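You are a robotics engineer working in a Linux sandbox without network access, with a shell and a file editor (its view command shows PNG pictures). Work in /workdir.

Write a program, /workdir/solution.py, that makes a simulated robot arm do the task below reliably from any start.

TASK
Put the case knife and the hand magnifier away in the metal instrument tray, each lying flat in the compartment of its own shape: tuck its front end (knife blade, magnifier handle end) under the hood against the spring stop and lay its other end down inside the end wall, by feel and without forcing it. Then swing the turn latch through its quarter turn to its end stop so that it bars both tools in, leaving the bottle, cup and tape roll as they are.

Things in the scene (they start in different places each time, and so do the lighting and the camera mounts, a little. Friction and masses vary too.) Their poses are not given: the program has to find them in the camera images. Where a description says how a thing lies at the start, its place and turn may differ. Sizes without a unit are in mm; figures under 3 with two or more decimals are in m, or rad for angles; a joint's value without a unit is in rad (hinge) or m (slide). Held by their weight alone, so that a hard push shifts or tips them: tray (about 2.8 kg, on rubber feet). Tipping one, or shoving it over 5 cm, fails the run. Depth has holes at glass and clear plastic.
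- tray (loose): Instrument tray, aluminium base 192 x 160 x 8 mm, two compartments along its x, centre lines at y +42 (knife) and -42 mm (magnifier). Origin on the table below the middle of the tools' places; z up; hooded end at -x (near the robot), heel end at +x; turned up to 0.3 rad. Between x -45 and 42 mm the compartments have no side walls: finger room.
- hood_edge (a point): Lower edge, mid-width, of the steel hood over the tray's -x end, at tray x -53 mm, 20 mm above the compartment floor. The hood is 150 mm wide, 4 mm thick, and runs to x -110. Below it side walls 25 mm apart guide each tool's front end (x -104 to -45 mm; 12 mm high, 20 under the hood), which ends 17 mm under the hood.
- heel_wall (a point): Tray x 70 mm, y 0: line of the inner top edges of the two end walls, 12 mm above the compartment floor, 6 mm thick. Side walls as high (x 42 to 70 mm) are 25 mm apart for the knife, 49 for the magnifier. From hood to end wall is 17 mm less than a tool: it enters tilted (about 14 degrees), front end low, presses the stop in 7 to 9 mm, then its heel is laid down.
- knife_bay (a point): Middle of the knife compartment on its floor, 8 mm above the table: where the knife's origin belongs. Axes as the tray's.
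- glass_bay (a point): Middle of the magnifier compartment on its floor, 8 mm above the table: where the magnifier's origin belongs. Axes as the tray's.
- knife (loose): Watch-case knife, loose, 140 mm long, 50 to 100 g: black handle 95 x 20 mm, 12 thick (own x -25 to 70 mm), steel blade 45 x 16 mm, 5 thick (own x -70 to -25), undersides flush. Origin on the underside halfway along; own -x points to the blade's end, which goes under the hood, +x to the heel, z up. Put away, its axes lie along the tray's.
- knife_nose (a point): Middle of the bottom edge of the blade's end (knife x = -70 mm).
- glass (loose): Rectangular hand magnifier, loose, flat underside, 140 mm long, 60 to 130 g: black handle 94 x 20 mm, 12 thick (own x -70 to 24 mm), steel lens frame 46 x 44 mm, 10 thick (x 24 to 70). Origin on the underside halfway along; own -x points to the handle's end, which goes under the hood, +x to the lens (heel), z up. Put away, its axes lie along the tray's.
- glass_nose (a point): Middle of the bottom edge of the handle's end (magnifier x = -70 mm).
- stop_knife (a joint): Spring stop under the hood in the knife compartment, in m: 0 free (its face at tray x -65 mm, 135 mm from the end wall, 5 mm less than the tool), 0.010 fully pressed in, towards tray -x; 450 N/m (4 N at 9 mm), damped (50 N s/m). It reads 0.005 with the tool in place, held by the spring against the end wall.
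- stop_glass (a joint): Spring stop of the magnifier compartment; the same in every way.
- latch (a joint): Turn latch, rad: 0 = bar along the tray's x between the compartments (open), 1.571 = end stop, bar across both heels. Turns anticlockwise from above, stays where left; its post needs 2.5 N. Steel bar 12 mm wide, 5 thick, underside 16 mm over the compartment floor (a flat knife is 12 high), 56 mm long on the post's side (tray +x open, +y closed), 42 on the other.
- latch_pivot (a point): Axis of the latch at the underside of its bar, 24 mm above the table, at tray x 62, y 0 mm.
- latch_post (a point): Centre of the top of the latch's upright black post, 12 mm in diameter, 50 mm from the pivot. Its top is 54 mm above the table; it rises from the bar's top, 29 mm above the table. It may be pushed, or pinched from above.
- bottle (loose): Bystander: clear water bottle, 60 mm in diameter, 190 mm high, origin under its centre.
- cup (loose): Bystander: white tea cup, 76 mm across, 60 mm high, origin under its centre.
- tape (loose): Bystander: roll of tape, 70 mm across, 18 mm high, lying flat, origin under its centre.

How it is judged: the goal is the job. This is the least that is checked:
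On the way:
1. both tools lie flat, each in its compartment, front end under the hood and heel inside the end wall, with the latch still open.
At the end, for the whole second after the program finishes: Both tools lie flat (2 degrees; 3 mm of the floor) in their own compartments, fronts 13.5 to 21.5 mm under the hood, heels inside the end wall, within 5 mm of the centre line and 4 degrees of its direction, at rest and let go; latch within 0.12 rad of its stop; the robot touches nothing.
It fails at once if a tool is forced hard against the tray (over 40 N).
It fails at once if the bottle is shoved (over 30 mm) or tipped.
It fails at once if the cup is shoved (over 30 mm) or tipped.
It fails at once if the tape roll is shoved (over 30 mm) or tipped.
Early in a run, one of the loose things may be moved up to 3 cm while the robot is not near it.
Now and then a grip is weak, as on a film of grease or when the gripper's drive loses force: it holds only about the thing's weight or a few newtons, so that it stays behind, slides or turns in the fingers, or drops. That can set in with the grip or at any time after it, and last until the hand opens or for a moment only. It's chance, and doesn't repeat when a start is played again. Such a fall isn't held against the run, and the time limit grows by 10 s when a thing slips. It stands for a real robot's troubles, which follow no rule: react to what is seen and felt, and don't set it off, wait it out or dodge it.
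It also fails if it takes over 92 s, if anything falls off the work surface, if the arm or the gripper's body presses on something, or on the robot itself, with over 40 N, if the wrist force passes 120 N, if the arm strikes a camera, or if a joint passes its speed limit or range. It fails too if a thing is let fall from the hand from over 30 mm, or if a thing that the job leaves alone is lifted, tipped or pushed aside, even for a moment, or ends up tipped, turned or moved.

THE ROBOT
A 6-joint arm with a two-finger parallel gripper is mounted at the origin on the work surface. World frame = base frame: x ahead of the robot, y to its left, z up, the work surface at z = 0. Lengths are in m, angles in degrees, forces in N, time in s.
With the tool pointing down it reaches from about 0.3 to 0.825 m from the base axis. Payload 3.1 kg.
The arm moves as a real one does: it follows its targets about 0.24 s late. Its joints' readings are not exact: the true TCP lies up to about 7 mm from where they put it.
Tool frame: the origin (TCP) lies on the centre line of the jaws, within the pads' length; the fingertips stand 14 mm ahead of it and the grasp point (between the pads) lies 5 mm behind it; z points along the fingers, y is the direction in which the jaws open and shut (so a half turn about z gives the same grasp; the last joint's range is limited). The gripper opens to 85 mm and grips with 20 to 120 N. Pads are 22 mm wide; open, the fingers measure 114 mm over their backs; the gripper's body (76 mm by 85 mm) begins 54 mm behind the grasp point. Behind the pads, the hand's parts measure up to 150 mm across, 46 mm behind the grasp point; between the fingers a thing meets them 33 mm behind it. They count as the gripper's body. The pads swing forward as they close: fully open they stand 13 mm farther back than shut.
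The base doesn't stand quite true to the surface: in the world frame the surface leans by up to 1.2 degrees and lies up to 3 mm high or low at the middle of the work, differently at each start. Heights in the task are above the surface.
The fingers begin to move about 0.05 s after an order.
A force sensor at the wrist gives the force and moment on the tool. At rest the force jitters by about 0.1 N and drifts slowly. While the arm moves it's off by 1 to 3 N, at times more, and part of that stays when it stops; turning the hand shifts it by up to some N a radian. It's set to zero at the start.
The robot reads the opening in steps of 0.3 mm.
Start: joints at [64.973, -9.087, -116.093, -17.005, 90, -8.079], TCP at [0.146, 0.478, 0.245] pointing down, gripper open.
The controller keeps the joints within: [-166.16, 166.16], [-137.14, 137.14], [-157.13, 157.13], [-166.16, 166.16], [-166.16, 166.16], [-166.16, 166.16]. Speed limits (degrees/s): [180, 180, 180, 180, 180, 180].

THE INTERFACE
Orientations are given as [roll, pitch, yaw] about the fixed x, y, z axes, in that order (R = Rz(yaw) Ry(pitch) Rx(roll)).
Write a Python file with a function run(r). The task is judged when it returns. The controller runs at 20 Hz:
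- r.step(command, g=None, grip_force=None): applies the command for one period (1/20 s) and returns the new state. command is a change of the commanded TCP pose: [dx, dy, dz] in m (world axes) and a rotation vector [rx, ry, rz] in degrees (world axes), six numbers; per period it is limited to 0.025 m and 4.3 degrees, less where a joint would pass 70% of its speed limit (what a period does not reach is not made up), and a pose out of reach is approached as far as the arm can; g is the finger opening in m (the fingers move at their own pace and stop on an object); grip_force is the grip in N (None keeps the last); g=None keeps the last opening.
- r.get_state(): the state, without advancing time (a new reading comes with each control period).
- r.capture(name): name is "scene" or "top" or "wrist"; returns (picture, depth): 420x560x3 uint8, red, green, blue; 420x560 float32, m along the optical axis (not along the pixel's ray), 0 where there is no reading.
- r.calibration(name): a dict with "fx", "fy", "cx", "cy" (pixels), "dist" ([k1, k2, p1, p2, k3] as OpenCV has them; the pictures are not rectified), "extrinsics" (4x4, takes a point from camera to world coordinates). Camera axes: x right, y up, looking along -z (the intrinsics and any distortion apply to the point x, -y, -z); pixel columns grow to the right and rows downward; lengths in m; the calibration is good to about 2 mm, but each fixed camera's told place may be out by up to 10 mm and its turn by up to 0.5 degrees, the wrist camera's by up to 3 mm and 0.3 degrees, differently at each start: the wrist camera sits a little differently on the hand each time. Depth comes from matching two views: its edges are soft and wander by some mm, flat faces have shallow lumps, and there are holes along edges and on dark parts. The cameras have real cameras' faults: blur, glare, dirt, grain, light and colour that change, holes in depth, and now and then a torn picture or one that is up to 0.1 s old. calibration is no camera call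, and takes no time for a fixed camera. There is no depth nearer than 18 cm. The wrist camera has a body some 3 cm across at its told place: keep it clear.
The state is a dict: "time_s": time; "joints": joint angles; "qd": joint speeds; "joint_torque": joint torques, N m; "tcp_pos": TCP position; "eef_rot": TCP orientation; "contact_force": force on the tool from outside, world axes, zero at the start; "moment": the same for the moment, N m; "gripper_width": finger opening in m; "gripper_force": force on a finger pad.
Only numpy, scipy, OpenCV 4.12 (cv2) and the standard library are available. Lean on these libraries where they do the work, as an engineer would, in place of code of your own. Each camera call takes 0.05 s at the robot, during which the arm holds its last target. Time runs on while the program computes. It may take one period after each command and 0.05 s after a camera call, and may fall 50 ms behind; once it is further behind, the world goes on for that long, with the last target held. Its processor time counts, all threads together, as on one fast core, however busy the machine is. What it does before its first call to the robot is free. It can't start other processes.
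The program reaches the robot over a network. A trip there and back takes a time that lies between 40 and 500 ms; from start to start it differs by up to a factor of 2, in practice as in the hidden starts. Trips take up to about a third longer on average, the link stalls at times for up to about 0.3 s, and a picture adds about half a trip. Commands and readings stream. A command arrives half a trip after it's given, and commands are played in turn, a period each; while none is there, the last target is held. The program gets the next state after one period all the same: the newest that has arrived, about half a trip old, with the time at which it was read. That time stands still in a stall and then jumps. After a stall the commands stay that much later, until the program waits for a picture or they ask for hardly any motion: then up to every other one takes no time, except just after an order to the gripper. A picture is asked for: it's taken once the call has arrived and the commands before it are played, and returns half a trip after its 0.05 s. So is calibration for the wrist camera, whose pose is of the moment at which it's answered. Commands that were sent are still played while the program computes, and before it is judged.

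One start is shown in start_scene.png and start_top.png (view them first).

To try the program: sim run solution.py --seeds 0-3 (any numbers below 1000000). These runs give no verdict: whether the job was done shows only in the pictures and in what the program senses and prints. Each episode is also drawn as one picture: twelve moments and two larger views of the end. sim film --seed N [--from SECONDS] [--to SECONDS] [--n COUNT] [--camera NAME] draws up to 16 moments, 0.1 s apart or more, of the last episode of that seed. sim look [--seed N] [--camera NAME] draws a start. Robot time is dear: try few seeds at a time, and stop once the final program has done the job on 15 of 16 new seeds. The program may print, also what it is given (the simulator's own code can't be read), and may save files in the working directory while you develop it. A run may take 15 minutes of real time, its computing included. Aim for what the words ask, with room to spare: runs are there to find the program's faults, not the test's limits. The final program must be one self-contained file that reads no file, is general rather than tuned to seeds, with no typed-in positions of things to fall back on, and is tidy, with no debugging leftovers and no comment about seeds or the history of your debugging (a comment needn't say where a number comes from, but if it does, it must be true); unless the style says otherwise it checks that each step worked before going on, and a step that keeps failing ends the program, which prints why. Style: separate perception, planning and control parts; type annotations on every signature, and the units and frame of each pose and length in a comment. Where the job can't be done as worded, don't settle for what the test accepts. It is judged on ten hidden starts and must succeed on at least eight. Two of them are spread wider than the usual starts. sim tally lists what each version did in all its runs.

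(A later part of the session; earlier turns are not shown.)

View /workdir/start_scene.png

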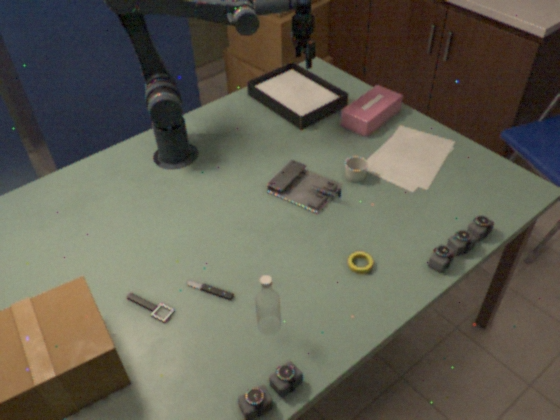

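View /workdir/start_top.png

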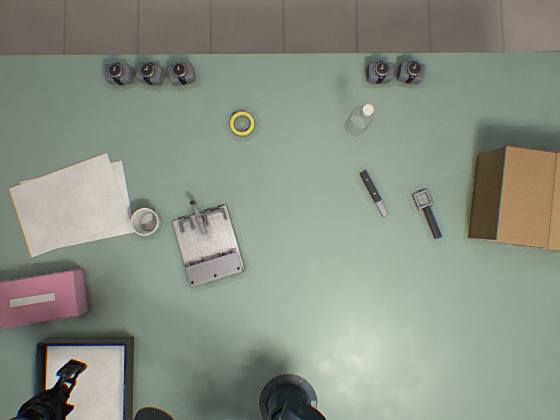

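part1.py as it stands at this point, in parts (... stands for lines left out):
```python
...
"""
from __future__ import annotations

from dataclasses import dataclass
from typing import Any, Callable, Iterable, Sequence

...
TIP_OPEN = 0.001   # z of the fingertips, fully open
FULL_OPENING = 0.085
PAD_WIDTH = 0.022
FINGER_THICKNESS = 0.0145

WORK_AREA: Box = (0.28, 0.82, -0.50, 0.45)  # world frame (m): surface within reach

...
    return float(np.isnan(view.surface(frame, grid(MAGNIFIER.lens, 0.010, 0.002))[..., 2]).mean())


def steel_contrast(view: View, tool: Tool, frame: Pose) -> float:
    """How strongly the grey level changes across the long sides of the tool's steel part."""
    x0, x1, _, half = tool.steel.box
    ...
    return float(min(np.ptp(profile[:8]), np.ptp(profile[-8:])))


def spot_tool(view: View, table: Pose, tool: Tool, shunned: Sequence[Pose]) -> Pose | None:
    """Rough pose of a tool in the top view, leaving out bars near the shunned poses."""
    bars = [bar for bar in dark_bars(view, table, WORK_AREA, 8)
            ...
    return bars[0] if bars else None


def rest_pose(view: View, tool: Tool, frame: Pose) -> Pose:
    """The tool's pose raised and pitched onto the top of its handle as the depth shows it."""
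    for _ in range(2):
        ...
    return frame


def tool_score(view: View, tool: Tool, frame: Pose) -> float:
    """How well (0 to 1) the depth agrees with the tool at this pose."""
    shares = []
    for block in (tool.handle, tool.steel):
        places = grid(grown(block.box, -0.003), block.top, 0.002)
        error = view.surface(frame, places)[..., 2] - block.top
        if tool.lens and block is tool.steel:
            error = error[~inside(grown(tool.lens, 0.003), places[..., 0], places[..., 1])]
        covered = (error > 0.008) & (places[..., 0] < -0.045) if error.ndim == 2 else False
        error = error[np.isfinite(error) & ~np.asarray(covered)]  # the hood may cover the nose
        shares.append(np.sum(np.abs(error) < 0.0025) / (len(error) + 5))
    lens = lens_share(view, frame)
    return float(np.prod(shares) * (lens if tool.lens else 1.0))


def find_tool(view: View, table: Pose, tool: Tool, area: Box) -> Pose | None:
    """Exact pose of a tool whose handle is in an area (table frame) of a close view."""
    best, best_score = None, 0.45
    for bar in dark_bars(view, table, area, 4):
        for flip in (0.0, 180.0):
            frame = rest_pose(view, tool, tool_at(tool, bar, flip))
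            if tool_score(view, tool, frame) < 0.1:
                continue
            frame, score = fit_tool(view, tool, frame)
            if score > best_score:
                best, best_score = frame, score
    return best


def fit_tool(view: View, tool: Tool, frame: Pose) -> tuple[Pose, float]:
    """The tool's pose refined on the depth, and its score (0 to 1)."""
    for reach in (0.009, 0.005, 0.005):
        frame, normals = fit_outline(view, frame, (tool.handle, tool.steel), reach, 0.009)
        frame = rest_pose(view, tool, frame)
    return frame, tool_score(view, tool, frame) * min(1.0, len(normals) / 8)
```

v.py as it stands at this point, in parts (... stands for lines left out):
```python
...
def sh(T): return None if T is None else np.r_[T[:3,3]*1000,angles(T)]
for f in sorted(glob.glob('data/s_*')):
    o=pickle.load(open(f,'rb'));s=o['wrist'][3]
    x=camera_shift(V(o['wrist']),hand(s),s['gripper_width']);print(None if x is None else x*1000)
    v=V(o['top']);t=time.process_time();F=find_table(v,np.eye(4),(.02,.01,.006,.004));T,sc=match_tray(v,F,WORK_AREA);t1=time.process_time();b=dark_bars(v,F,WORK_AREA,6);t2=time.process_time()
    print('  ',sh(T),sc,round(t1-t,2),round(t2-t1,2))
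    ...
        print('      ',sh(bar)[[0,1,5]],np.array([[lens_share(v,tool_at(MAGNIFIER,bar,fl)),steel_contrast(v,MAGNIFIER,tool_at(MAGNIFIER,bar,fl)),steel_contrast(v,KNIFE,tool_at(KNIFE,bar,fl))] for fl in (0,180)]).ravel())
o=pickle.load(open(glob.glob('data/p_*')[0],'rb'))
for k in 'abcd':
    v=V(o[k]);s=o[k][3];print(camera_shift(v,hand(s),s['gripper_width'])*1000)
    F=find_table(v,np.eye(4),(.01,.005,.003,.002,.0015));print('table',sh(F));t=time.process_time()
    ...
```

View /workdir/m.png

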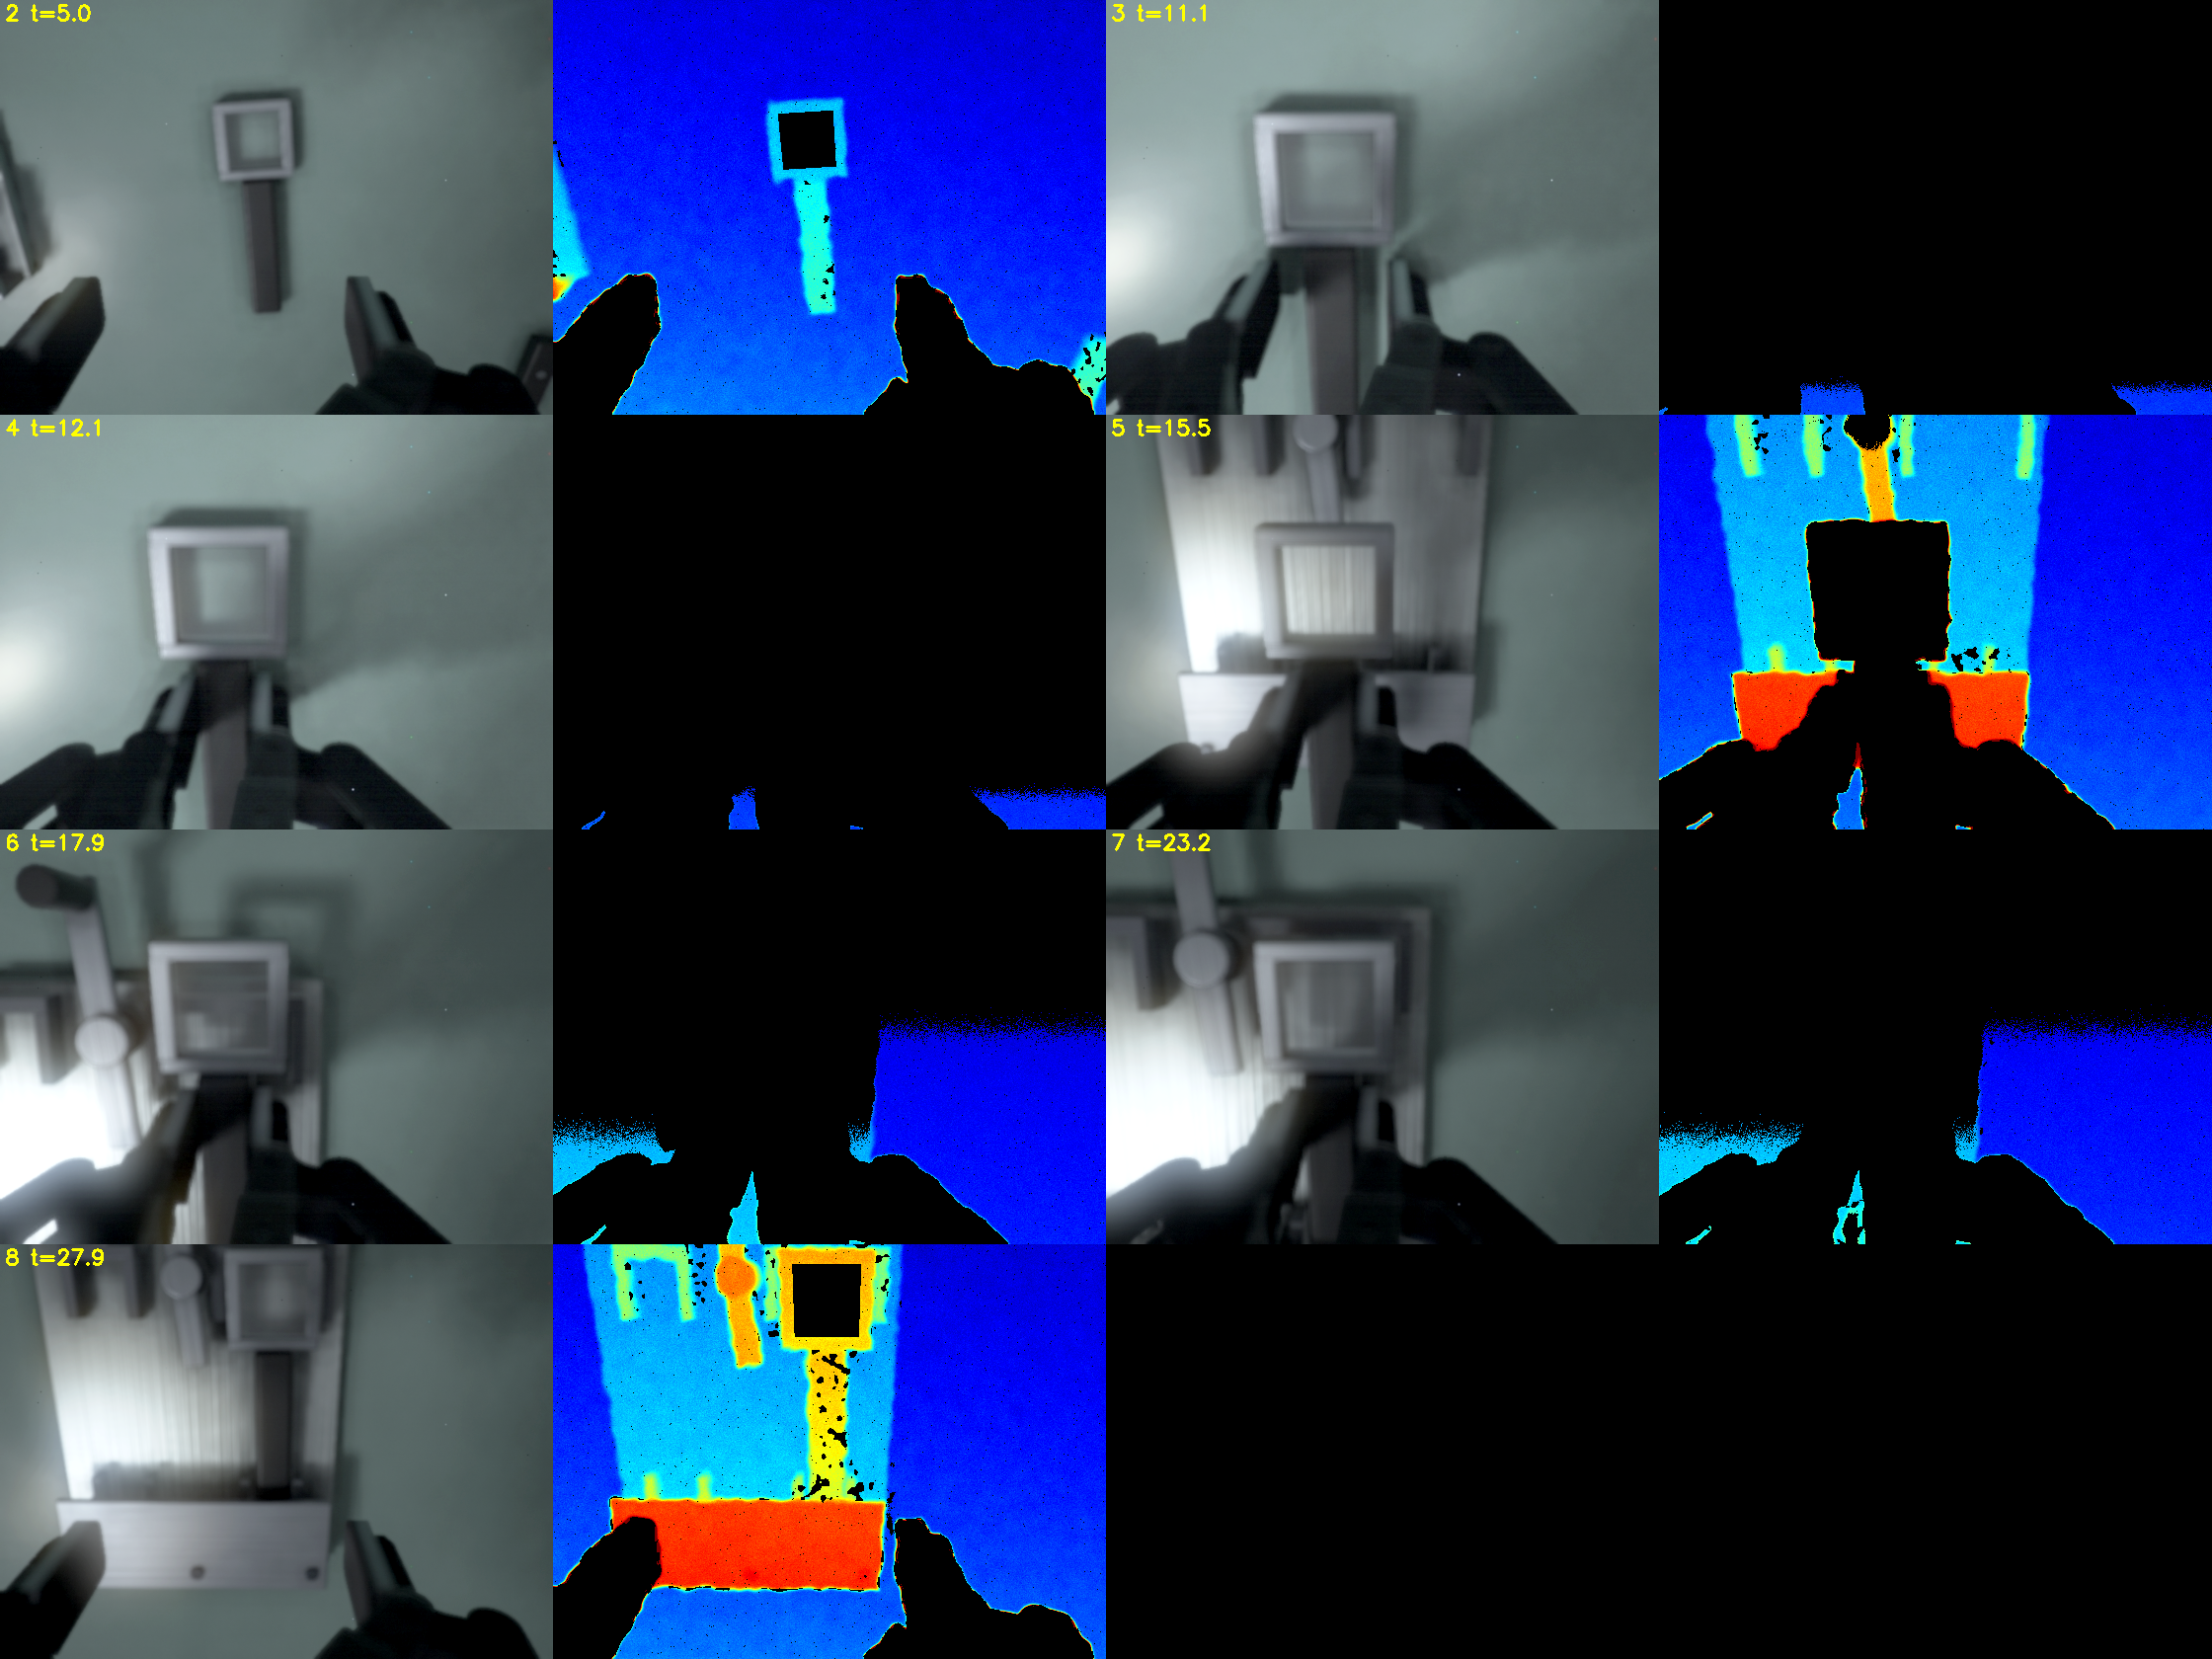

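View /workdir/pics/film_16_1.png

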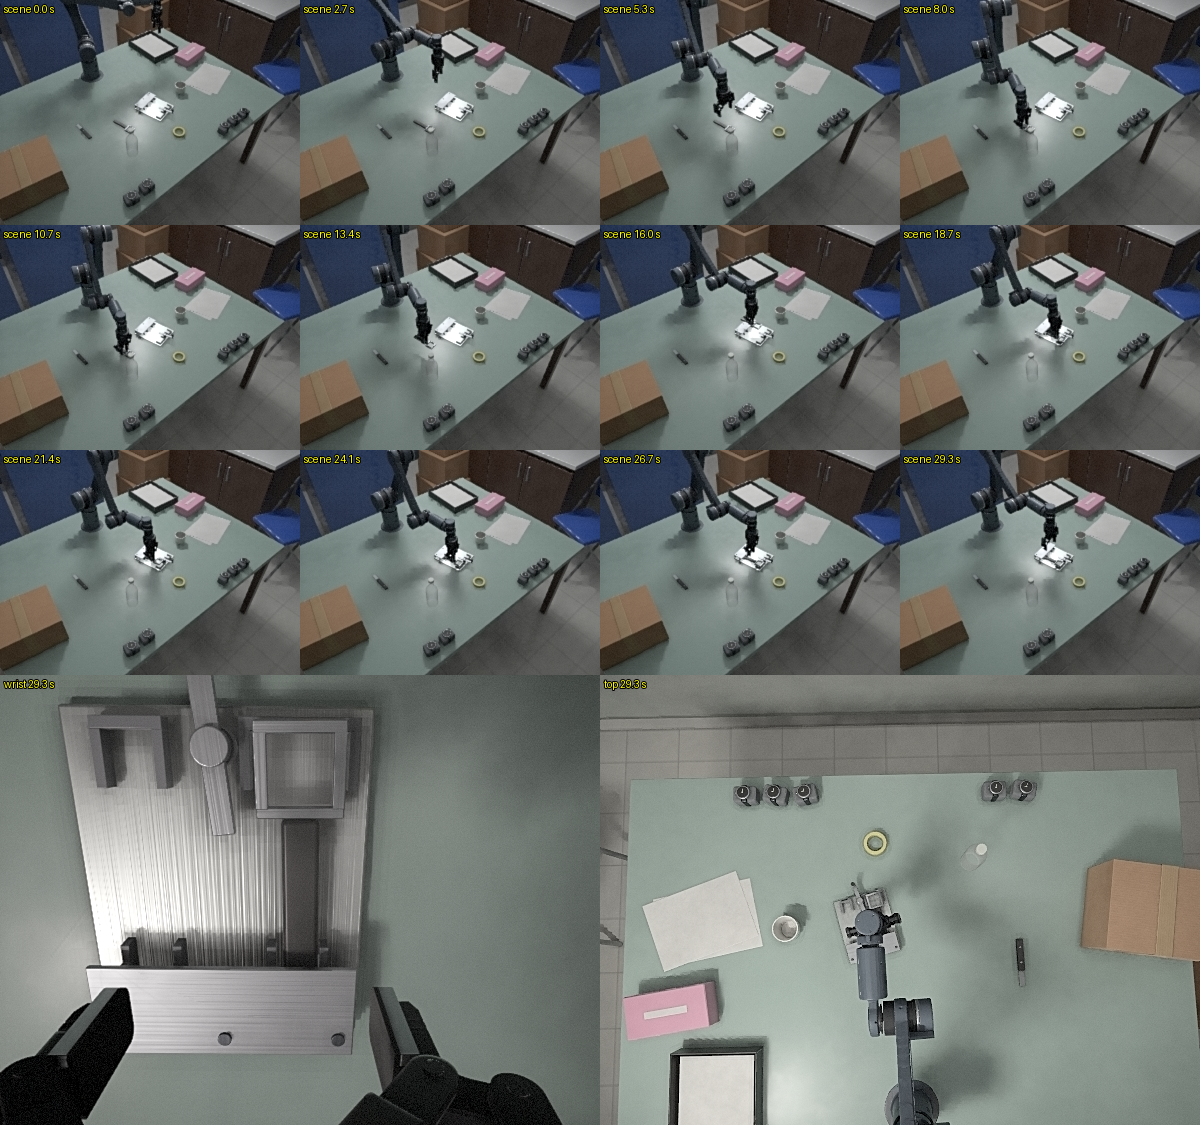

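```bash
cd /workdir; python3 - <<'E'
s=open('part1.py').read()
a=s.index('def spot_tool('); b=s.index('def rest_pose(')
s=s[:a]+'''def spot_tools(view: View, table: Pose, tray: Pose) -> dict[Tool, Pose]:
    """Rough poses of the tools beside the tray in the top view; a tool not seen is left out."""
    bars = [bar for bar in dark_bars(view, table, WORK_AREA, 7) if not over_tray(tray, bar, 0.01)][:3]
    lenses = [(lens_share(view, frame) * min(frame_contrast(view, frame), 0.1), i, frame)
              for i, bar in enumerate(bars)
              for frame in (tool_at(MAGNIFIER, bar, 0.0), tool_at(MAGNIFIER, bar, 180.0))]
    spots = {}
    if lenses:
        _, i, spots[MAGNIFIER] = max(lenses, key=lambda lens: lens[0])
        del bars[i]
    if bars:
        spots[KNIFE] = tool_at(KNIFE, bars[0], 0.0)
    return spots


'''+s[b:]
a=s.index('def steel_contrast('); b=s.index('def spot_tools(')
s=s[:a]+'''def frame_contrast(view: View, frame: Pose) -> float:
    """Change of log grey level across the sides of the lens frame of a magnifier at this pose."""
    x0, x1, _, half = MAGNIFIER.steel.box
    strip = grid((x0 + 0.006, x1 - 0.004, -half - 0.007, half + 0.007), MAGNIFIER.steel.top, 0.002)
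    profile = np.nan_to_num(view.sample(np.log(view.grey + 12), frame, strip)).mean(axis=1)
    return float(min(np.ptp(profile[:8]), np.ptp(profile[-8:])))


def over_tray(tray: Pose, thing: Pose, margin: float) -> bool:
    """Whether a thing's origin is above the tray's base, widened by a margin (m)."""
    x, y, _ = apply(inv(tray), thing[:3, 3])
    return bool(inside(grown(BASE.box, margin), x, y))


'''+s[b:]
a=s.index('def tool_score(')
s=s[:a]+'''def tool_score(view: View, tool: Tool, frame: Pose) -> float:
    """How well (0 to 1) the depth agrees with the tool at this pose."""
    score = lens_share(view, frame) if tool.lens else 1.0
    for block in (tool.handle, tool.steel):
        places = grid(grown(block.box, -0.003), block.top, 0.002)
        error = view.surface(frame, places)[..., 2] - block.top
        hooded = (error > 0.009) & (places[..., 0] < -0.048)
        error = error[np.isfinite(error) & ~hooded]
        score *= np.sum(np.abs(error) < 0.0025) / (len(error) + 5)
    return float(score)


def fit_tool(view: View, tool: Tool, frame: Pose) -> tuple[Pose, float]:
    """The tool's pose refined on the depth, and its score (0 to 1)."""
    for reach in (0.009, 0.005):
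        frame, normals = fit_outline(view, frame, (tool.handle, tool.steel), reach, 0.009)
        frame = rest_pose(view, tool, frame)
    return frame, tool_score(view, tool, frame) * min(1.0, len(normals) / 8)


def find_tool(view: View, table: Pose, tool: Tool, area: Box, likely: Sequence[Pose]) -> Pose | None:
    """Exact pose of a tool in a close view: near a likely pose, or else in an area (table frame)."""
    def candidates() -> Iterable[Pose]:
        yield from likely
        for bar in dark_bars(view, table, area, 5):
            yield from (tool_at(tool, bar, 0.0), tool_at(tool, bar, 180.0))

    best, best_score = None, 0.45
    for frame in candidates():
        frame = rest_pose(view, tool, frame)
        if tool_score(view, tool, frame) > 0.1:
            frame, score = fit_tool(view, tool, frame)
            if score > best_score:
                best, best_score = frame, score
        if best_score > 0.75:
            break
    if best is None:
        return None
    local = inv(table) @ best
    _, pitch, yaw = angles(local)
    on_table = abs(local[2, 3]) < 0.002 and abs(pitch) < 2.0
    return table @ pose(*local[:2, 3], yaw=yaw) if on_table else best


def latch_angle(view: View, tray: Pose) -> float | None:
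    """Turn of the latch (degrees; 0 open, 90 shut) from the depth of its bar; None if unclear."""
    turns = np.arange(-15.0, 106.0)
    arms = np.concatenate([grid((-0.040, -0.013, -0.0055, 0.006), OPEN_BAR.top, 0.001),
                           grid((0.013, 0.042, -0.0055, 0.006), OPEN_BAR.top, 0.001)], axis=1)
    places = np.array([apply(pose(x=PIVOT_X, yaw=turn), arms.reshape(-1, 3)) for turn in turns])
    on_bar = np.mean(np.abs(view.surface(tray, places)[..., 2] - OPEN_BAR.top) < 0.004, axis=1)
    if on_bar.max() < 0.3:
        return None
    return float(np.average(turns, weights=np.clip(on_bar - 0.8 * on_bar.max(), 0, None)))


def slip_in_hand(view: View, tool: Tool, held: Pose, grip_x: float) -> tuple[float, float] | None:
    """Slide (m, along its x) and turn (degrees, heel down) of a tool from its held pose.

    The held tool is too near for depth, so it shows as a hole against the surface far below;
    its heel end is fitted to that silhouette. None if no tool is seen in the hand.
    """
    hole = cv2.medianBlur(np.isnan(view.points[..., 2]).astype(np.uint8), 7)
    outward = (cv2.distanceTransform(1 - hole, cv2.DIST_L2, 5)
               - cv2.distanceTransform(hole, cv2.DIST_L2, 5) + HOLE_SPREAD)  # pixels
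    block = tool.steel if tool.lens else tool.handle
    rim = np.array([middle for middle, _, _ in outline(block, 0.003)
                    if middle[0] > max(grip_x + 0.022, block.box[0] + 0.002)])
    rims = np.array([rim, rim + (0, 0, block.top)])
    pads = pose(grip_x, 0, HANDLE_TOP * 0.65)

    def misfit(slip: Array) -> Array:  # slide (mm), turn (degrees), sideways (mm)
        frame = held @ pads @ pose(slip[0] / 1000, slip[2] / 1000, pitch=slip[1]) @ inv(pads)
        columns, rows = np.moveaxis(view.pixels(frame, rims), -1, 0)
        return ndimage.map_coordinates(outward, [rows, columns], order=1, mode="nearest").max(axis=0)

    for turn in (0.0, 25.0, -25.0, 45.0, -45.0):
        fit = least_squares(misfit, [0.0, turn, 0.0], loss="soft_l1", max_nfev=20, ftol=1e-3,
                            bounds=([-30, -70, -3], [30, 70, 3]))
        if np.percentile(np.abs(fit.fun), 80) < 3.0:
            return fit.x[0] / 1000, fit.x[1]
    return None
'''
s=s.replace('''FINGER_THICKNESS = 0.0145
''','''SENSOR_Z = -0.180  # the point about which the wrist sensor gives its moment
HOLE_SPREAD = 3.0  # pixels by which a thing too near for depth looks wider on each side
''')
open('part1.py','w').write(s)
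E
cat > part2.py <<'E'


# ======================================================================================
# Planning
# ======================================================================================

PERIOD = 0.05
DOWN = pose(roll=180)   # a hand pointing down, in the frame of the thing below it
GRIP_HEIGHT = 0.017     # TCP above the tool's underside: fingertips 3 mm above it
LOOK_HEIGHT = 0.120     # TCP above the table for a close view
SURVEY_HEIGHT = 0.260   # TCP above the table for a wide view
CARRY_HEIGHT = 0.080    # tool's underside above the table: over the post, tray within depth range
TILT = 8.0              # heel up, degrees: passes over the end wall and under the hood
FLOAT = 0.002           # nose above the floor while it slides in
ENTRY_X = -0.039        # nose, tray frame: short of the guide walls
FEEL_X = -0.0685        # nose, tray frame: about half way into the spring's travel
TUCKED_X = -0.072       # nose, tray frame: heel 2 mm inside the end wall
LATCH_OPENING = 0.030   # between the fingers that straddle the post
BOTTLE_MARGIN = 0.045   # covers the top camera's error and a bottle moved since
LEANS = (0.0, 10.0, 20.0)  # degrees by which the hand may lean back to keep its camera clear

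# Spheres around camera, bracket, body, wrist, knuckles and a held tool: x, y, z, radius (m, hand frame).
HAND_SPHERES = np.array([(0.085, 0.016, -0.128, 0.022), (0.050, 0.0, -0.120, 0.030),
                         (0.0, 0.0, -0.090, 0.055), (0.0, 0.0, -0.190, 0.050),
                         (0.0, 0.050, -0.050, 0.028), (0.0, -0.050, -0.050, 0.028),
                         (0.045, 0.0, 0.012, 0.028), (-0.055, 0.0, 0.012, 0.025)])


@dataclass(frozen=True)
class Grasp:
    """How a tool is taken."""
    hand: Pose      # hand in the tool's frame
    x: float        # place of the pads along the tool (m)
    opening: float  # between the fingers on the way down (m)


def ramp(duration: float) -> Array:
    """Progress from 0 to 1, period by period, with a soft start and stop (duration in s)."""
    time = np.linspace(0, 1, max(2, int(np.ceil(duration / PERIOD))) + 1)[1:]
    return time * time * (3 - 2 * time)


def line(start: Pose, end: Pose, speed: float) -> list[Pose]:
    """Hand poses, one per period, on a straight line at a mean speed (m/s)."""
    change = difference(start, end)
    length = norm(change[:3])
    duration = max(length / speed, norm(change[3:]) / 48.0, np.sqrt(length * 6 / 1.5))  # 1.5 m/s^2
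    return [moved(start, change * share) for share in ramp(duration)]


def bottle_gap(hands: Sequence[Pose], bottle: Array | None) -> float:
    """Least distance (m) from the hand at any of these poses to the bottle (world x, y; m)."""
    if bottle is None:
        return np.inf
    centres = np.array([apply(hand, HAND_SPHERES[:, :3]) for hand in hands])
    radii = HAND_SPHERES[:, 3]
    gaps = norm(centres[..., :2] - bottle, axis=-1) - radii - BOTTLE_RADIUS
    return float(np.min(gaps[centres[..., 2] - radii < BOTTLE_HEIGHT + 0.02], initial=np.inf))


def route(start: Pose, end: Pose, speed: float, bottle: Array | None) -> list[Pose]:
    """A line of hand poses, bowed towards the robot as far as needed to pass the bottle."""
    path = line(start, end, speed)
    wanted = min(BOTTLE_MARGIN, bottle_gap([start, end], bottle) - 0.003)
    if bottle_gap(path, bottle) >= wanted:
        return path
    for bow in np.arange(0.015, 0.2, 0.015):
        shares = ramp(len(path) * PERIOD + 3 * bow / speed)
        aside = np.r_[-bottle / norm(bottle) * bow, np.zeros(4)]
        bowed = [moved(start, difference(start, end) * share + aside * np.sin(np.pi * share))
                 for share in shares]
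        if bottle_gap(bowed, bottle) >= wanted:
            return bowed
    raise Failure("no way past the bottle")


def least_lean(hand_at: Callable[[float], Pose], bottle: Array | None) -> float:
    """The least lean (degrees) at which a hand pose keeps its margin to the bottle, or the best."""
    return max(LEANS, key=lambda lean: min(BOTTLE_MARGIN, bottle_gap([hand_at(lean)], bottle)))


def grip_pose(x: float, lean: float) -> Pose:
    """Hand in the tool's frame, with the pads at x (m), leaning towards the nose (degrees)."""
    corner_drop = PAD_WIDTH / 2 * np.sin(np.radians(lean))
    return (pose(x, 0, GRIP_HEIGHT - TIP_SHUT + corner_drop, pitch=-lean)
            @ pose(z=TIP_SHUT) @ DOWN)


def plan_grasp(tool: Tool, frame: Pose, scenery: Array, bottle: Array | None) -> Grasp:
    """The first grasp of a tool at this pose whose fingers miss the scenery (n, 3; m, world)."""
    points = apply(inv(frame), scenery)
    points = points[inside((-0.05, 0.05, -0.04, 0.04), points[:, 0], points[:, 1]) & (points[:, 2] > 0.002)]
    across, thickness = np.abs(points[:, 1]), np.where(points[:, 2] < 0.015, 0.010, 0.016)

    def blocked(choice: tuple[float, float]) -> int:
        x, opening = choice
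        hits = (np.abs(points[:, 0] - x) < PAD_WIDTH / 2 + 0.002) \
            & (across > max(0.0135, opening / 2 - 0.002)) & (across < opening / 2 + thickness)
        return max(int(hits.sum()), 3)

    x, opening = min(((x, opening) for x in tool.grip_xs for opening in (0.040, 0.033, 0.028)), key=blocked)
    lean = least_lean(lambda lean: frame @ grip_pose(x, lean), bottle)
    return Grasp(grip_pose(x, lean), x, opening)


def look_pose(table: Pose, thing: Pose, ahead: float, height: float) -> Pose:
    """Hand pose square to the table, turned with a thing, ahead of it and at a height (m)."""
    local = inv(table) @ thing
    return table @ pose(*local[:2, 3], height, yaw=angles(local)[2]) @ pose(x=ahead) @ DOWN


def wrist_can_turn_to(thing: Pose) -> bool:
    """Whether the last joint's range lets the hand's x point along the thing's x."""
    bearing = np.degrees(np.arctan2(thing[1, 3], thing[0, 3])) - 8.0  # the wrist is set off sideways
    return bool(abs((angles(thing)[2] - bearing + 180) % 360 - 180) < 155)


def in_bay(tray: Pose, tool: Tool, nose_x: float, rise: float, tilt: float) -> Pose:
    """Tool pose with its nose at tray x and above the floor (m), and its heel up (degrees)."""
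    return tray @ pose(nose_x, tool.bay_y, FLOOR + rise, pitch=-tilt) @ pose(x=HALF_LENGTH)


def is_seated(tray: Pose, tool: Tool, frame: Pose) -> bool:
    """Whether a tool at this pose lies flat in its compartment."""
    local = inv(in_bay(tray, tool, -HALF_LENGTH, 0.0, 0.0)) @ frame
    _, pitch, yaw = np.abs(angles(local))
    return bool(np.all(np.abs(local[:3, 3]) < (0.0035, 0.004, 0.0022)) and pitch < 1.8 and yaw < 3.5)


def nose_in_tray(tray: Pose, frame: Pose) -> Array:
    """The nose (m, tray frame) of a tool at this pose."""
    return apply(inv(tray) @ frame, (-HALF_LENGTH, 0.0, 0.0))


def is_started(tray: Pose, tool: Tool, frame: Pose) -> bool:
    """Whether a tool at this pose lies along its compartment with its nose between the guides."""
    x, y, z = nose_in_tray(tray, frame)
    return bool(-0.078 < x < -0.047 and abs(y - tool.bay_y) < 0.006 and z < FLOOR + 0.006
                and abs(angles(inv(tray) @ frame)[2]) < 6.0)


def latch_hand(tray: Pose, turn: float, back: float, lean: float) -> Pose:
    """Hand that straddles the post at a turn (degrees), its pushing pad back (m) from the post."""
    return (tray @ pose(x=PIVOT_X, yaw=turn)
            @ pose(POST_ARM, LATCH_OPENING / 2 - POST_RADIUS - back, OPEN_BAR.top + 0.008, pitch=-lean)
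            @ pose(z=TIP_SHUT) @ DOWN)


# ======================================================================================
# Control
# ======================================================================================

GRIP_FORCE = 40.0
BUMP = 18.0  # N: a change of force that means a collision on a free move


class Setback(Exception):
    """A step that went wrong in a way that a fresh try can mend; the message says how."""


class Arm:
    """Streams hand poses to the robot and reads its sensors."""

    def __init__(self, robot: Any) -> None:
        self.robot = robot
        self.optics = robot.calibration("wrist")
        self.state = robot.get_state()
        self.target = self.hand()                                       # commanded hand pose
        self.mount = inv(self.hand()) @ np.array(self.optics["extrinsics"])  # camera in the hand frame
        self.wrenches = deque([np.zeros(6)], maxlen=4)  # latest force (N) and moment (N m), world axes
        self.stale = 0                                  # periods since a new reading came

    def hand(self) -> Pose:
        """Hand pose as the joints report it."""
        return pose(*self.state["tcp_pos"], *self.state["eef_rot"])

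    def opening(self) -> float:
        """Between the fingers (m)."""
        return float(self.state["gripper_width"])

    def wrench(self, count: int = 4) -> Array:
        """Mean of the latest readings of force (N) and moment (N m), world axes."""
        return np.mean(list(self.wrenches)[-count:], axis=0)

    def step(self, target: Pose, opening: float | None = None) -> None:
        """Command a hand pose, and an opening (m) if given, for one period."""
        state = self.robot.step(difference(self.target, target).tolist(), g=opening, grip_force=GRIP_FORCE)
        self.stale = 0 if state["time_s"] > self.state["time_s"] else self.stale + 1
        self.target, self.state = target, state
        if not self.stale:
            self.wrenches.append(np.r_[state["contact_force"], state["moment"]])

    def follow(self, path: Iterable[Pose], limit: float, holding: bool = False) -> bool:
        """Follow hand poses. False if the force changed by limit (N): the hand then stays there."""
        rest = self.wrench()[:3]
        for target in path:
            self.step(target)
            while limit < BUMP and 2 <= self.stale < 20:  # no moving on blind near a contact
                self.step(target)
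            if holding and not self.holds():
                raise Setback("the tool left the fingers")
            if norm(self.wrench(2)[:3] - rest) > limit:
                self.yield_to_contact()
                return False
        return True

    def yield_to_contact(self) -> None:
        """Take the command back to where the hand is."""
        start, change = self.target, difference(self.target, self.hand())
        count = int(max(norm(change[:3]) / 0.015, norm(change[3:]) / 3.0)) + 1
        for i in range(count):
            self.step(moved(start, change * (i + 1) / count))

    def settle(self, speed: float = 0.003, error: float = 0.0008) -> bool:
        """Wait until the hand is slower than speed (m/s); True if it is within error (m) of its target."""
        still = 0
        for _ in range(40):
            before, time = self.hand(), self.state["time_s"]
            self.step(self.target)
            if self.stale:
                continue
            slow = norm(difference(before, self.hand())[:3]) < speed * (self.state["time_s"] - time)
            still = still + 1 if slow else 0
            if still >= 2 and norm(difference(self.target, self.hand())[:3]) < error:
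                return True
            if still >= 8:
                break
        return False

    def anchor(self) -> None:
        """Come to rest in free space; a lasting offset from the command is taken into the command."""
        if not self.settle():
            self.target = self.hand()

    def set_fingers(self, opening: float, wait: bool = True) -> None:
        """Move the fingers to an opening (m) and wait until they get there or stop on something."""
        self.step(self.target, opening)
        still = 0
        for _ in range(40 if wait else 0):
            before = self.opening()
            self.step(self.target)
            if not self.stale:
                still = still + 1 if abs(self.opening() - before) < 0.0004 else 0
            squeezing = opening < self.opening() and self.state["gripper_force"] > 10
            if abs(self.opening() - opening) < 0.0015 or still >= (2 if squeezing else 8):
                break

    def holds(self) -> bool:
        """Whether the opening is that of a handle."""
        return abs(self.opening() - HANDLE_WIDTH) < 0.005

    def wrist_view(self) -> View:
        """A picture from the wrist camera; its pose is exact when the arm is at rest."""
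        picture, depth = self.robot.capture("wrist")
        self.state = self.robot.get_state()
        return View(picture, depth, self.optics, self.hand() @ self.mount)

    def top_view(self) -> View:
        """A picture from the fixed top camera."""
        optics = self.robot.calibration("top")
        return View(*self.robot.capture("top"), optics, np.array(optics["extrinsics"]))

    def push_on(self, frame: Pose, rest: Array) -> float:
        """Force (N) along the frame's x that acts at its origin, beyond the wrench at rest.

        It is taken from the moment, which the long lever makes far less noisy than the force.
        """
        change = self.wrench() - rest
        force, moment = change[:3] @ frame[:3, :3], change[3:] @ frame[:3, :3]
        lever = -apply(inv(frame) @ self.hand(), (0.0, 0.0, SENSOR_Z))
        return float((moment[1] + lever[0] * force[2]) / lever[2])


# ======================================================================================
# The job
# ======================================================================================

CLOSE_BANDS = (0.008, 0.004, 0.002, 0.0015)  # m, for the table in a wrist view
TRIES = 5


class Job:
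    """What is known of the scene (world poses), and the steps of the task."""

    def __init__(self, arm: Arm) -> None:
        self.arm = arm
        self.mount_checked = False
        self.latch: float | None = None  # degrees, as last seen
        for _ in range(3):
            view = arm.top_view()
            self.table = find_table(view, np.eye(4), (0.02, 0.01, 0.006, 0.004))
            self.tray, score = match_tray(view, self.table, WORK_AREA)
            self.bottle = find_bottle(view, self.table)
            self.tools = spot_tools(view, self.table, self.tray)
            if score > 0.75 and self.bottle is not None and len(self.tools) == 2:
                break
        if score < 0.5:
            raise Failure("the top camera shows no tray")

    def report(self, text: str) -> None:
        """Print a line of progress."""
        print(f"{self.arm.state['time_s']:5.1f} s  {text}")

    def travel(self, end: Pose, holding: bool = False) -> None:
        """Move the hand freely to a pose, around the bottle."""
        path = route(self.arm.target, end, 0.22 if holding else 0.30, self.bottle)
        if not self.arm.follow(path, BUMP, holding):
            raise Setback("the hand bumped into something")

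    def rise(self, height: float, holding: bool = False) -> None:
        """Lift the hand straight up until the TCP is at least at a height (m) above the table."""
        gain = height - apply(inv(self.table), self.arm.target[:3, 3])[2]
        if gain > 0.001:
            self.travel(pose(z=gain) @ self.arm.target, holding)

    # ---- looking ----

    def look_from(self, hand: Pose) -> View:
        """Take the empty, open hand to a pose and look; the table frame is brought up to date."""
        self.rise(0.075)
        self.arm.set_fingers(FULL_OPENING, wait=False)
        self.travel(hand)
        self.arm.anchor()
        view = self.arm.wrist_view()
        if not self.mount_checked and self.arm.opening() > FULL_OPENING - 0.001:
            shift = camera_shift(view, self.arm.hand(), self.arm.opening())
            if shift is not None:
                self.mount_checked = True
                self.arm.mount = pose(*shift) @ self.arm.mount
                view.camera = self.arm.hand() @ self.arm.mount
        self.table = find_table(view, self.table, CLOSE_BANDS)
        return view

    def around(self, thing: Pose, reach: float) -> Box:
        """The square (table frame) within reach (m) of a thing."""
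        x, y, _ = apply(inv(self.table), thing[:3, 3])
        return grown((x, x, y, y), reach)

    def see_tray(self, view: View) -> bool:
        """Bring the tray's pose up to date from a wrist view; False if it is not clear in it."""
        rough, score = match_tray(view, self.table, self.around(self.tray, 0.06))
        tray = fit_tray(view, rough) if score > 0.5 else None
        if tray is not None:
            self.tray = tray
        return tray is not None

    def inspect_tray(self) -> View:
        """Look at the tray and its latch with an empty hand."""
        for aside in (0.012, 0.0, 0.024):
            view = self.look_from(look_pose(self.table, self.tray @ pose(y=aside), -0.005, LOOK_HEIGHT))
            if self.see_tray(view):
                self.latch = latch_angle(view, self.tray)
                return view
        raise Failure("the tray is not clear in the wrist camera")

    def see_tool(self, tool: Tool) -> View | None:
        """Look closely where the tool is believed to be; the view if its exact pose was found."""
        for _ in range(3):
            belief = self.tools[tool]
            on_tray = over_tray(self.tray, belief, 0.0)
            aim = belief if wrist_can_turn_to(belief) else belief @ pose(yaw=180)
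            view = self.inspect_tray() if on_tray else \
                self.look_from(look_pose(self.table, aim, 0.015, LOOK_HEIGHT))
            area = self.around(self.tray, 0.13) if on_tray else self.around(belief, 0.09)
            found = find_tool(view, self.table, tool, area, [belief] if on_tray else [])
            if found is None:
                return None
            self.tools[tool] = found
            ends = view.pixels(found, np.array([(-HALF_LENGTH, 0.0, 0.0), (HALF_LENGTH, 0.0, 0.0)]))
            if np.all(inside((25, 535, 12, 400), *ends.T)) and on_tray == over_tray(self.tray, found, 0.0):
                break
        return view

    def locate(self, tool: Tool) -> View:
        """Find the tool's exact pose, searching the work area from above if need be."""
        if tool in self.tools and (view := self.see_tool(tool)):
            return view
        x0, x1, y0, y1 = WORK_AREA
        places = [self.tools[tool][:2, 3]] if tool in self.tools else []
        for x, y in places + [((x0 + x1) / 2, y) for y in np.linspace(y0, y1, 5)[1:-1]]:
            self.report(f"searching for the {tool.name}")
            self.rise(LOOK_HEIGHT)
            place = self.table @ pose(x, y)
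            wide = self.look_from(look_pose(self.table, place, 0.04, SURVEY_HEIGHT))
            found = find_tool(wide, self.table, tool, self.around(place, 0.27), [])
            if found is not None:
                self.tools[tool] = found
                if view := self.see_tool(tool):
                    return view
        raise Failure(f"the {tool.name} cannot be found lying the right way up")

    # ---- handling a tool ----

    def pick(self, tool: Tool, view: View) -> Grasp:
        """Close the fingers on the tool's handle."""
        arm, frame = self.arm, self.tools[tool]
        if not wrist_can_turn_to(frame):
            raise Failure(f"the {tool.name} is turned beyond the wrist's range")
        grasp = plan_grasp(tool, frame, view.cloud(np.eye(4), 2), self.bottle)
        hand = frame @ grasp.hand
        arm.set_fingers(grasp.opening, wait=False)
        self.travel(pose(z=0.040) @ hand)
        arm.follow(line(arm.target, pose(z=0.012) @ hand, 0.07), BUMP)
        arm.settle(0.02, 0.003)
        arm.follow(line(arm.target, hand, 0.02), 5.0)
        arm.settle(0.005)
        if norm(difference(hand, arm.hand())[:3]) > 0.004:
            raise Setback("the fingers met something beside the handle")
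        arm.set_fingers(0.0)
        if not arm.holds():
            arm.set_fingers(grasp.opening)
            raise Setback("the fingers did not close on the handle")
        along, _, up = apply(inv(frame), arm.hand()[:3, 3]) - grasp.hand[:3, 3]
        return Grasp(pose(along, 0, up) @ grasp.hand, grasp.x + along, grasp.opening)

    def check_grip(self, tool: Tool, grasp: Grasp, view: View, home: Pose) -> None:
        """Make sure that the tool sits as it was taken, or else lay it back at the hand pose home."""
        slip = slip_in_hand(view, tool, self.arm.hand() @ inv(grasp.hand), grasp.x)
        if slip is not None and abs(slip[0]) < 0.004 and abs(slip[1]) < 4.5:
            return
        self.lay_back(grasp, home, slip[1] if slip else 0.0)
        raise Setback("the tool slipped in the fingers")

    def lay_back(self, grasp: Grasp, home: Pose, turn: float) -> None:
        """Lay a tool that has turned heel down (degrees) in the fingers back at the hand pose home.

        The hand comes down on an arc about the low end, so that the tool is drawn flat.
        """
        arm, frame = self.arm, home @ inv(grasp.hand)
        swing = np.radians(min(abs(turn) + 10, 60)) * (1 - ramp(1.6))
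        arc = [frame @ pose(np.sign(turn) * HALF_LENGTH * (1 - np.cos(angle)), 0,
                            HALF_LENGTH * np.sin(angle) + 0.001) @ grasp.hand for angle in swing]
        if bottle_gap(arc, self.bottle) < min(BOTTLE_MARGIN, bottle_gap([home], self.bottle)):
            arc = [pose(z=hand[2, 3] - home[2, 3]) @ home for hand in arc]
        self.travel(pose(z=max(0.0, arm.target[2, 3] - arc[0][2, 3])) @ arc[0], holding=True)
        arm.follow(line(arm.target, arc[0], 0.08) + arc, 15.0, holding=True)
        arm.settle(0.01, 0.002)
        arm.set_fingers(grasp.opening)

    def carry(self, tool: Tool, grasp: Grasp) -> None:
        """Take the held tool to the mouth of its compartment, checking grip and tray on the way."""
        arm, frame = self.arm, self.tools[tool]
        if inside(grown(HOOD.box, 0.004), *nose_in_tray(self.tray, frame)[:2]) \
                and nose_in_tray(self.tray, frame)[2] < HOOD.bottom:
            drawn = frame @ pose(x=-HALF_LENGTH, z=0.001, pitch=-4.0) @ pose(x=HALF_LENGTH + 0.028)
            arm.follow(line(arm.target, drawn @ grasp.hand, 0.03), 10.0, holding=True)
        home = arm.target
        self.rise(CARRY_HEIGHT + GRIP_HEIGHT, holding=True)
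        arm.settle(0.1, 0.012)
        self.check_grip(tool, grasp, arm.wrist_view(), home)
        for aside in (0.5, 0.2, 0.7):
            self.travel(self.tray @ pose(-0.035, aside * tool.bay_y, CARRY_HEIGHT) @ grasp.hand, holding=True)
            arm.anchor()
            view = arm.wrist_view()
            self.check_grip(tool, grasp, view, home)
            self.table = find_table(view, self.table, CLOSE_BANDS)
            if self.see_tray(view):
                break
        else:
            self.lay_back(grasp, home, 0.0)
            raise Setback("the tray is not clear in the wrist camera")
        self.travel(in_bay(self.tray, tool, ENTRY_X + 0.010, 0.026, TILT) @ grasp.hand, holding=True)
        self.ease(tool, grasp, ENTRY_X, FLOAT + 0.001, 0.035)

    def ease(self, tool: Tool, grasp: Grasp, nose_x: float, rise: float, speed: float) -> None:
        """Move the tilted tool's nose to tray x and a rise (m) at a speed (m/s), and come to rest."""
        hand = in_bay(self.tray, tool, nose_x, rise, TILT) @ grasp.hand
        free = self.arm.follow(line(self.arm.target, hand, speed), 7.0, holding=True)
        self.arm.settle()
        if not free:
            raise Setback("the tool caught on the tray")

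    def tuck(self, tool: Tool, grasp: Grasp) -> float:
        """Slide the nose under the hood until the spring is felt to be pressed in far enough.

        Returns how far (m, tray x) the nose was felt to be from where the cameras put it.
        """
        arm = self.arm
        corner = (tool.handle if tool.lens else tool.steel).top * np.sin(np.radians(TILT))  # leads the nose
        stop = self.tray @ pose(STOP_FREE_X, tool.bay_y, FLOOR + 0.008)
        rest = arm.wrench()
        offset, aim = 0.0, FEEL_X
        for _ in range(4):
            self.ease(tool, grasp, aim - offset, FLOAT, 0.025 if aim == FEEL_X else 0.008)
            pressed = arm.push_on(stop, rest) / STOP_RATE
            felt = STOP_FREE_X - pressed + corner
            if aim == TUCKED_X and abs(felt - TUCKED_X) < 0.0008:
                return offset
            offset = felt - nose_in_tray(self.tray, arm.hand() @ inv(grasp.hand))[0]
            aim = TUCKED_X if pressed > 0.001 else FEEL_X
            if abs(offset) > 0.010:
                break
        raise Setback("the spring stop was not felt to give as it should")

    def lay_down(self, tool: Tool, grasp: Grasp, nose_x: float) -> None:
        """Lower the heel about the nose (tray x, m) until the tool rests on something."""
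        swing = [in_bay(self.tray, tool, nose_x, FLOAT, TILT * (1 - share)) @ grasp.hand
                 for share in ramp(1.2)]
        sink = [in_bay(self.tray, tool, nose_x, rise, 0.0) @ grasp.hand
                for rise in np.arange(FLOAT, -0.001, -0.0002)]
        self.arm.follow(swing + sink, 4.0, holding=True)
        self.arm.settle(0.005, 0.002)

    def put_in(self, tool: Tool, view: View) -> None:
        """One try at taking the tool from where it lies into its compartment."""
        arm = self.arm
        started = is_started(self.tray, tool, self.tools[tool])
        grasp = self.pick(tool, view)
        try:
            if started:
                self.ease(tool, grasp, STOP_FREE_X + 0.006, FLOAT, 0.02)
            else:
                self.carry(tool, grasp)
            self.lay_down(tool, grasp, TUCKED_X - self.tuck(tool, grasp))
        finally:
            self.tools[tool] = arm.hand() @ inv(grasp.hand)
            self.let_go(grasp)

    def let_go(self, grasp: Grasp) -> None:
        """Open the fingers, after lowering a tool that is still held above whatever is below it."""
        arm = self.arm
        height = (inv(self.table) @ arm.hand() @ inv(grasp.hand))[2, 3]
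        if arm.holds() and height > FLOOR + 0.016:
            arm.follow(line(arm.target, pose(z=0.004 - height) @ arm.target, 0.015), 5.0)
        arm.set_fingers(min(grasp.opening, 0.030))

    def stow(self, tool: Tool) -> View:
        """Put the tool away, trying again after a setback; returns the view that shows it seated."""
        for tries in range(TRIES + 1):
            try:
                view = self.locate(tool)
                if is_seated(self.tray, tool, self.tools[tool]):
                    self.report(f"the {tool.name} is seated")
                    return view
                if tries < TRIES:
                    self.report(f"taking the {tool.name}")
                    self.put_in(tool, view)
            except Setback as setback:
                self.report(f"{tool.name}: {setback}")
        raise Failure(f"the {tool.name} is not seated after {TRIES} tries")

    def stow_both(self) -> None:
        """Put both tools away, until one view shows both seated."""
        for _ in range(2):
            self.stow(KNIFE)
            view = self.stow(MAGNIFIER)
            knife, score = fit_tool(view, KNIFE, self.tools[KNIFE])
            if score > 0.45 and is_seated(self.tray, KNIFE, knife):
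                return
        raise Failure("the knife does not stay seated")

    # ---- the latch ----

    def swing_latch(self, turn: float) -> None:
        """Push the post from its turn (degrees) round to the end stop with the inside of one pad."""
        arm, tray = self.arm, self.tray
        slack = LATCH_OPENING / 2 - POST_RADIUS
        lean = least_lean(lambda lean: latch_hand(tray, turn, slack, lean), self.bottle)
        straddle = latch_hand(tray, turn, slack, lean)
        arm.set_fingers(LATCH_OPENING, wait=False)
        self.travel(pose(z=0.030) @ straddle)
        arm.settle(0.02, 0.003)
        if not arm.follow(line(arm.target, straddle, 0.035), 6.0):
            raise Setback("a finger came down on the latch")
        near = max(turn, 84.0)
        sweep = [latch_hand(tray, turn + (near - turn) * share, slack * max(0.0, 1 - 6 * share), lean)
                 for share in ramp(0.6 + (near - turn) / 45)]
        if arm.follow(sweep, 12.0):
            arm.settle(0.006, 0.002)
            arm.follow([latch_hand(tray, angle, 0.0, lean) for angle in np.arange(near, 92.0, 0.35)], 3.0)
            arm.settle(0.006, 0.002)
        arm.follow(line(arm.target, arm.target @ pose(y=0.005), 0.03), BUMP)

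    def shut_latch(self) -> None:
        """Turn the latch until it is seen at its end stop."""
        for tries in range(TRIES + 1):
            if self.latch is not None and self.latch > 86.5:
                self.report("the latch is shut")
                return
            if tries < TRIES:
                try:
                    if self.latch is not None:
                        self.swing_latch(self.latch)
                except Setback as setback:
                    self.report(f"latch: {setback}")
                self.rise(POST_TOP + 0.035)
                self.inspect_tray()
        raise Failure(f"the latch is not shut after {TRIES} tries")


def run(r: Any) -> None:
    """Do the task with the robot r."""
    try:
        job = Job(Arm(r))
        job.stow_both()
        job.shut_latch()
    except (Failure, Setback) as reason:
        print(f"stopped: {reason}")
E
sed -i 's/^from dataclasses import dataclass/from collections import deque\nfrom dataclasses import dataclass/' part1.py
cat >> rec.py <<'E'
def _sh(T): return None if T is None else np.r_[T[:3,3]*1000,angles(T)].round(1).tolist()
def _spy(name,fmt,owner=None):
    f=getattr(owner,name) if owner else globals()[name]
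    def g(*a,**k):
        x=f(*a,**k); print('      %5.1f %s'%(_ARM[0].state['time_s'],name),fmt(x,a)); return x
    if owner: setattr(owner,name,g)
    else: globals()[name]=g
_spy('camera_shift',lambda x,a:None if x is None else (x*1000).round(1))
_spy('slip_in_hand',lambda x,a:x and (round(x[0]*1000,1),round(x[1],1)))
_spy('fit_tray',lambda x,a:_sh(x))
_spy('find_tool',lambda x,a:(a[2].name,_sh(x),x is not None and round(tool_score(a[0],a[2],x),2)))
_spy('latch_angle',lambda x,a:x and round(x,1))
_spy('least_lean',lambda x,a:(x,round(bottle_gap([a[0](x)],a[1]),3)))
_spy('push_on',lambda x,a:(round(x/.45,1),((a[0].wrench()-a[2])[:3]@a[1][:3,:3]).round(1)),Arm)
_spy('tuck',lambda x,a:round(x*1000,1),Job)
_seat=is_seated
def is_seated(tray,tool,frame):
    if over_tray(tray,frame,0): print('            seat',tool.name,_sh(inv(in_bay(tray,tool,-.07,0,0))@frame))
    return _seat(tray,tool,frame)
E
cat > v.py <<'E'
exec(open('part1.py').read()+open('part2.py').read())
import pickle,glob,time
np.set_printoptions(precision=2,suppress=True,linewidth=200)
def hand(s): return pose(*s['tcp_pos'],*s['eef_rot'])
def V(o): return View(o[0],o[1],o[2],np.array(o[2]['extrinsics']))
def sh(T): return None if T is None else np.r_[T[:3,3]*1000,angles(T)]
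o=pickle.load(open('data/r_221130210.pkl','rb'));S=o['shots']
W=lambda i:View(S[i]['im'],S[i]['d'],o['cal']['wrist'],hand(S[i]['state'])@S[i]['mount'])
t=time.process_time();print(slip_in_hand(W(5),MAGNIFIER,hand(S[5]['state'])@inv(pose(.00578,0,.016)@DOWN),.006),time.process_time()-t)
T=pose(.53965,.12694,-.00283,.24,1.61,15.2);print(latch_angle(W(8),T))
F=find_table(W(8),np.eye(4),CLOSE_BANDS);print(sh(inv(T)@find_tool(W(8),F,MAGNIFIER,(.41,.67,0,.26),[])))
for f in sorted(glob.glob('data/s_*')):
    o=pickle.load(open(f,'rb'));s=o['wrist'][3]
    v=V(o['top']);F=find_table(v,np.eye(4),(.02,.01,.006,.004));T,sc=match_tray(v,F,WORK_AREA)
    print({k.name:sh(x)[[0,1,5]] for k,x in spot_tools(v,F,T).items()},find_bottle(v,F),camera_shift(V(o['wrist']),hand(s),s['gripper_width']) is None)
E
OMP_NUM_THREADS=1 python3 v.py
```

```text
(np.float64(-0.0005088975337176484), np.float64(3.484255612112863)) 0.6552769110000001
6.724722075172049
[ 15.25 -42.73  14.97   0.14  -4.78   0.9 ]
{'magnifier': array([ 564.49, -118.77,  -12.  ]), 'knife': array([ 540.  , -241.29,  -12.  ])} [ 0.76 -0.21] True
{'magnifier': array([ 520.79, -135.6 ,    6.  ]), 'knife': array([ 479.55, -291.65,   -6.  ])} [ 0.7  -0.16] False
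{'magnifier': array([ 528.38, -105.22,   12.  ]), 'knife': array([ 415.38, -297.99,   -0.  ])} [ 0.71 -0.18] False
{'magnifier': array([548.87, -96.4 ,  -6.  ]), 'knife': array([ 567.62, -308.33,    6.  ])} [ 0.74 -0.2 ] True
{'magnifier': array([ 472.6 , -375.45,  -36.  ]), 'knife': array([ 426.51, -282.7 ,  -30.  ])} [ 0.73 -0.18] True
{'magnifier': array([ 516.82, -159.6 ,    6.  ]), 'knife': array([ 551.58, -383.65,   -6.  ])} [ 0.71 -0.17] False
{'magnifier': array([ 512.57, -336.48,   36.  ]), 'knife': array([ 523.46, -218.  ,   -0.  ])} [ 0.71 -0.19] False
{'magnifier': array([ 576.84, -159.58,    6.  ]), 'knife': array([ 576.02, -406.63,   12.  ])} [ 0.73 -0.19] False
{'magnifier': array([ 444.87, -336.4 ,   -6.  ]), 'knife': array([ 470.5 , -242.75,  -30.  ])} [ 0.73 -0.19] False
{'magnifier': array([ 415.88, -353.1 ,  -18.  ]), 'knife': array([ 619.48, -257.99,    0.  ])} [ 0.72 -0.12] True
{'magnifier': array([ 456.39, -238.76,  -12.  ]), 'knife': array([ 443.48, -399.61,   -6.  ])} [ 0.76 -0.17] False
{'magnifier': array([ 516.87, -412.39,   -6.  ]), 'knife': array([ 424.6 , -287.04,  -18.  ])} [ 0.67 -0.27] False
{'magnifier': array([ 604.4 , -141.22,   12.  ]), 'knife': array([ 457.36, -284.85,  -24.  ])} [ 0.75 -0.21] False
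{'magnifier': array([ 475.86, -126.89,   18.  ]), 'knife': array([ 600.58, -299.04,  -18.  ])} [ 0.77 -0.2 ] True
```

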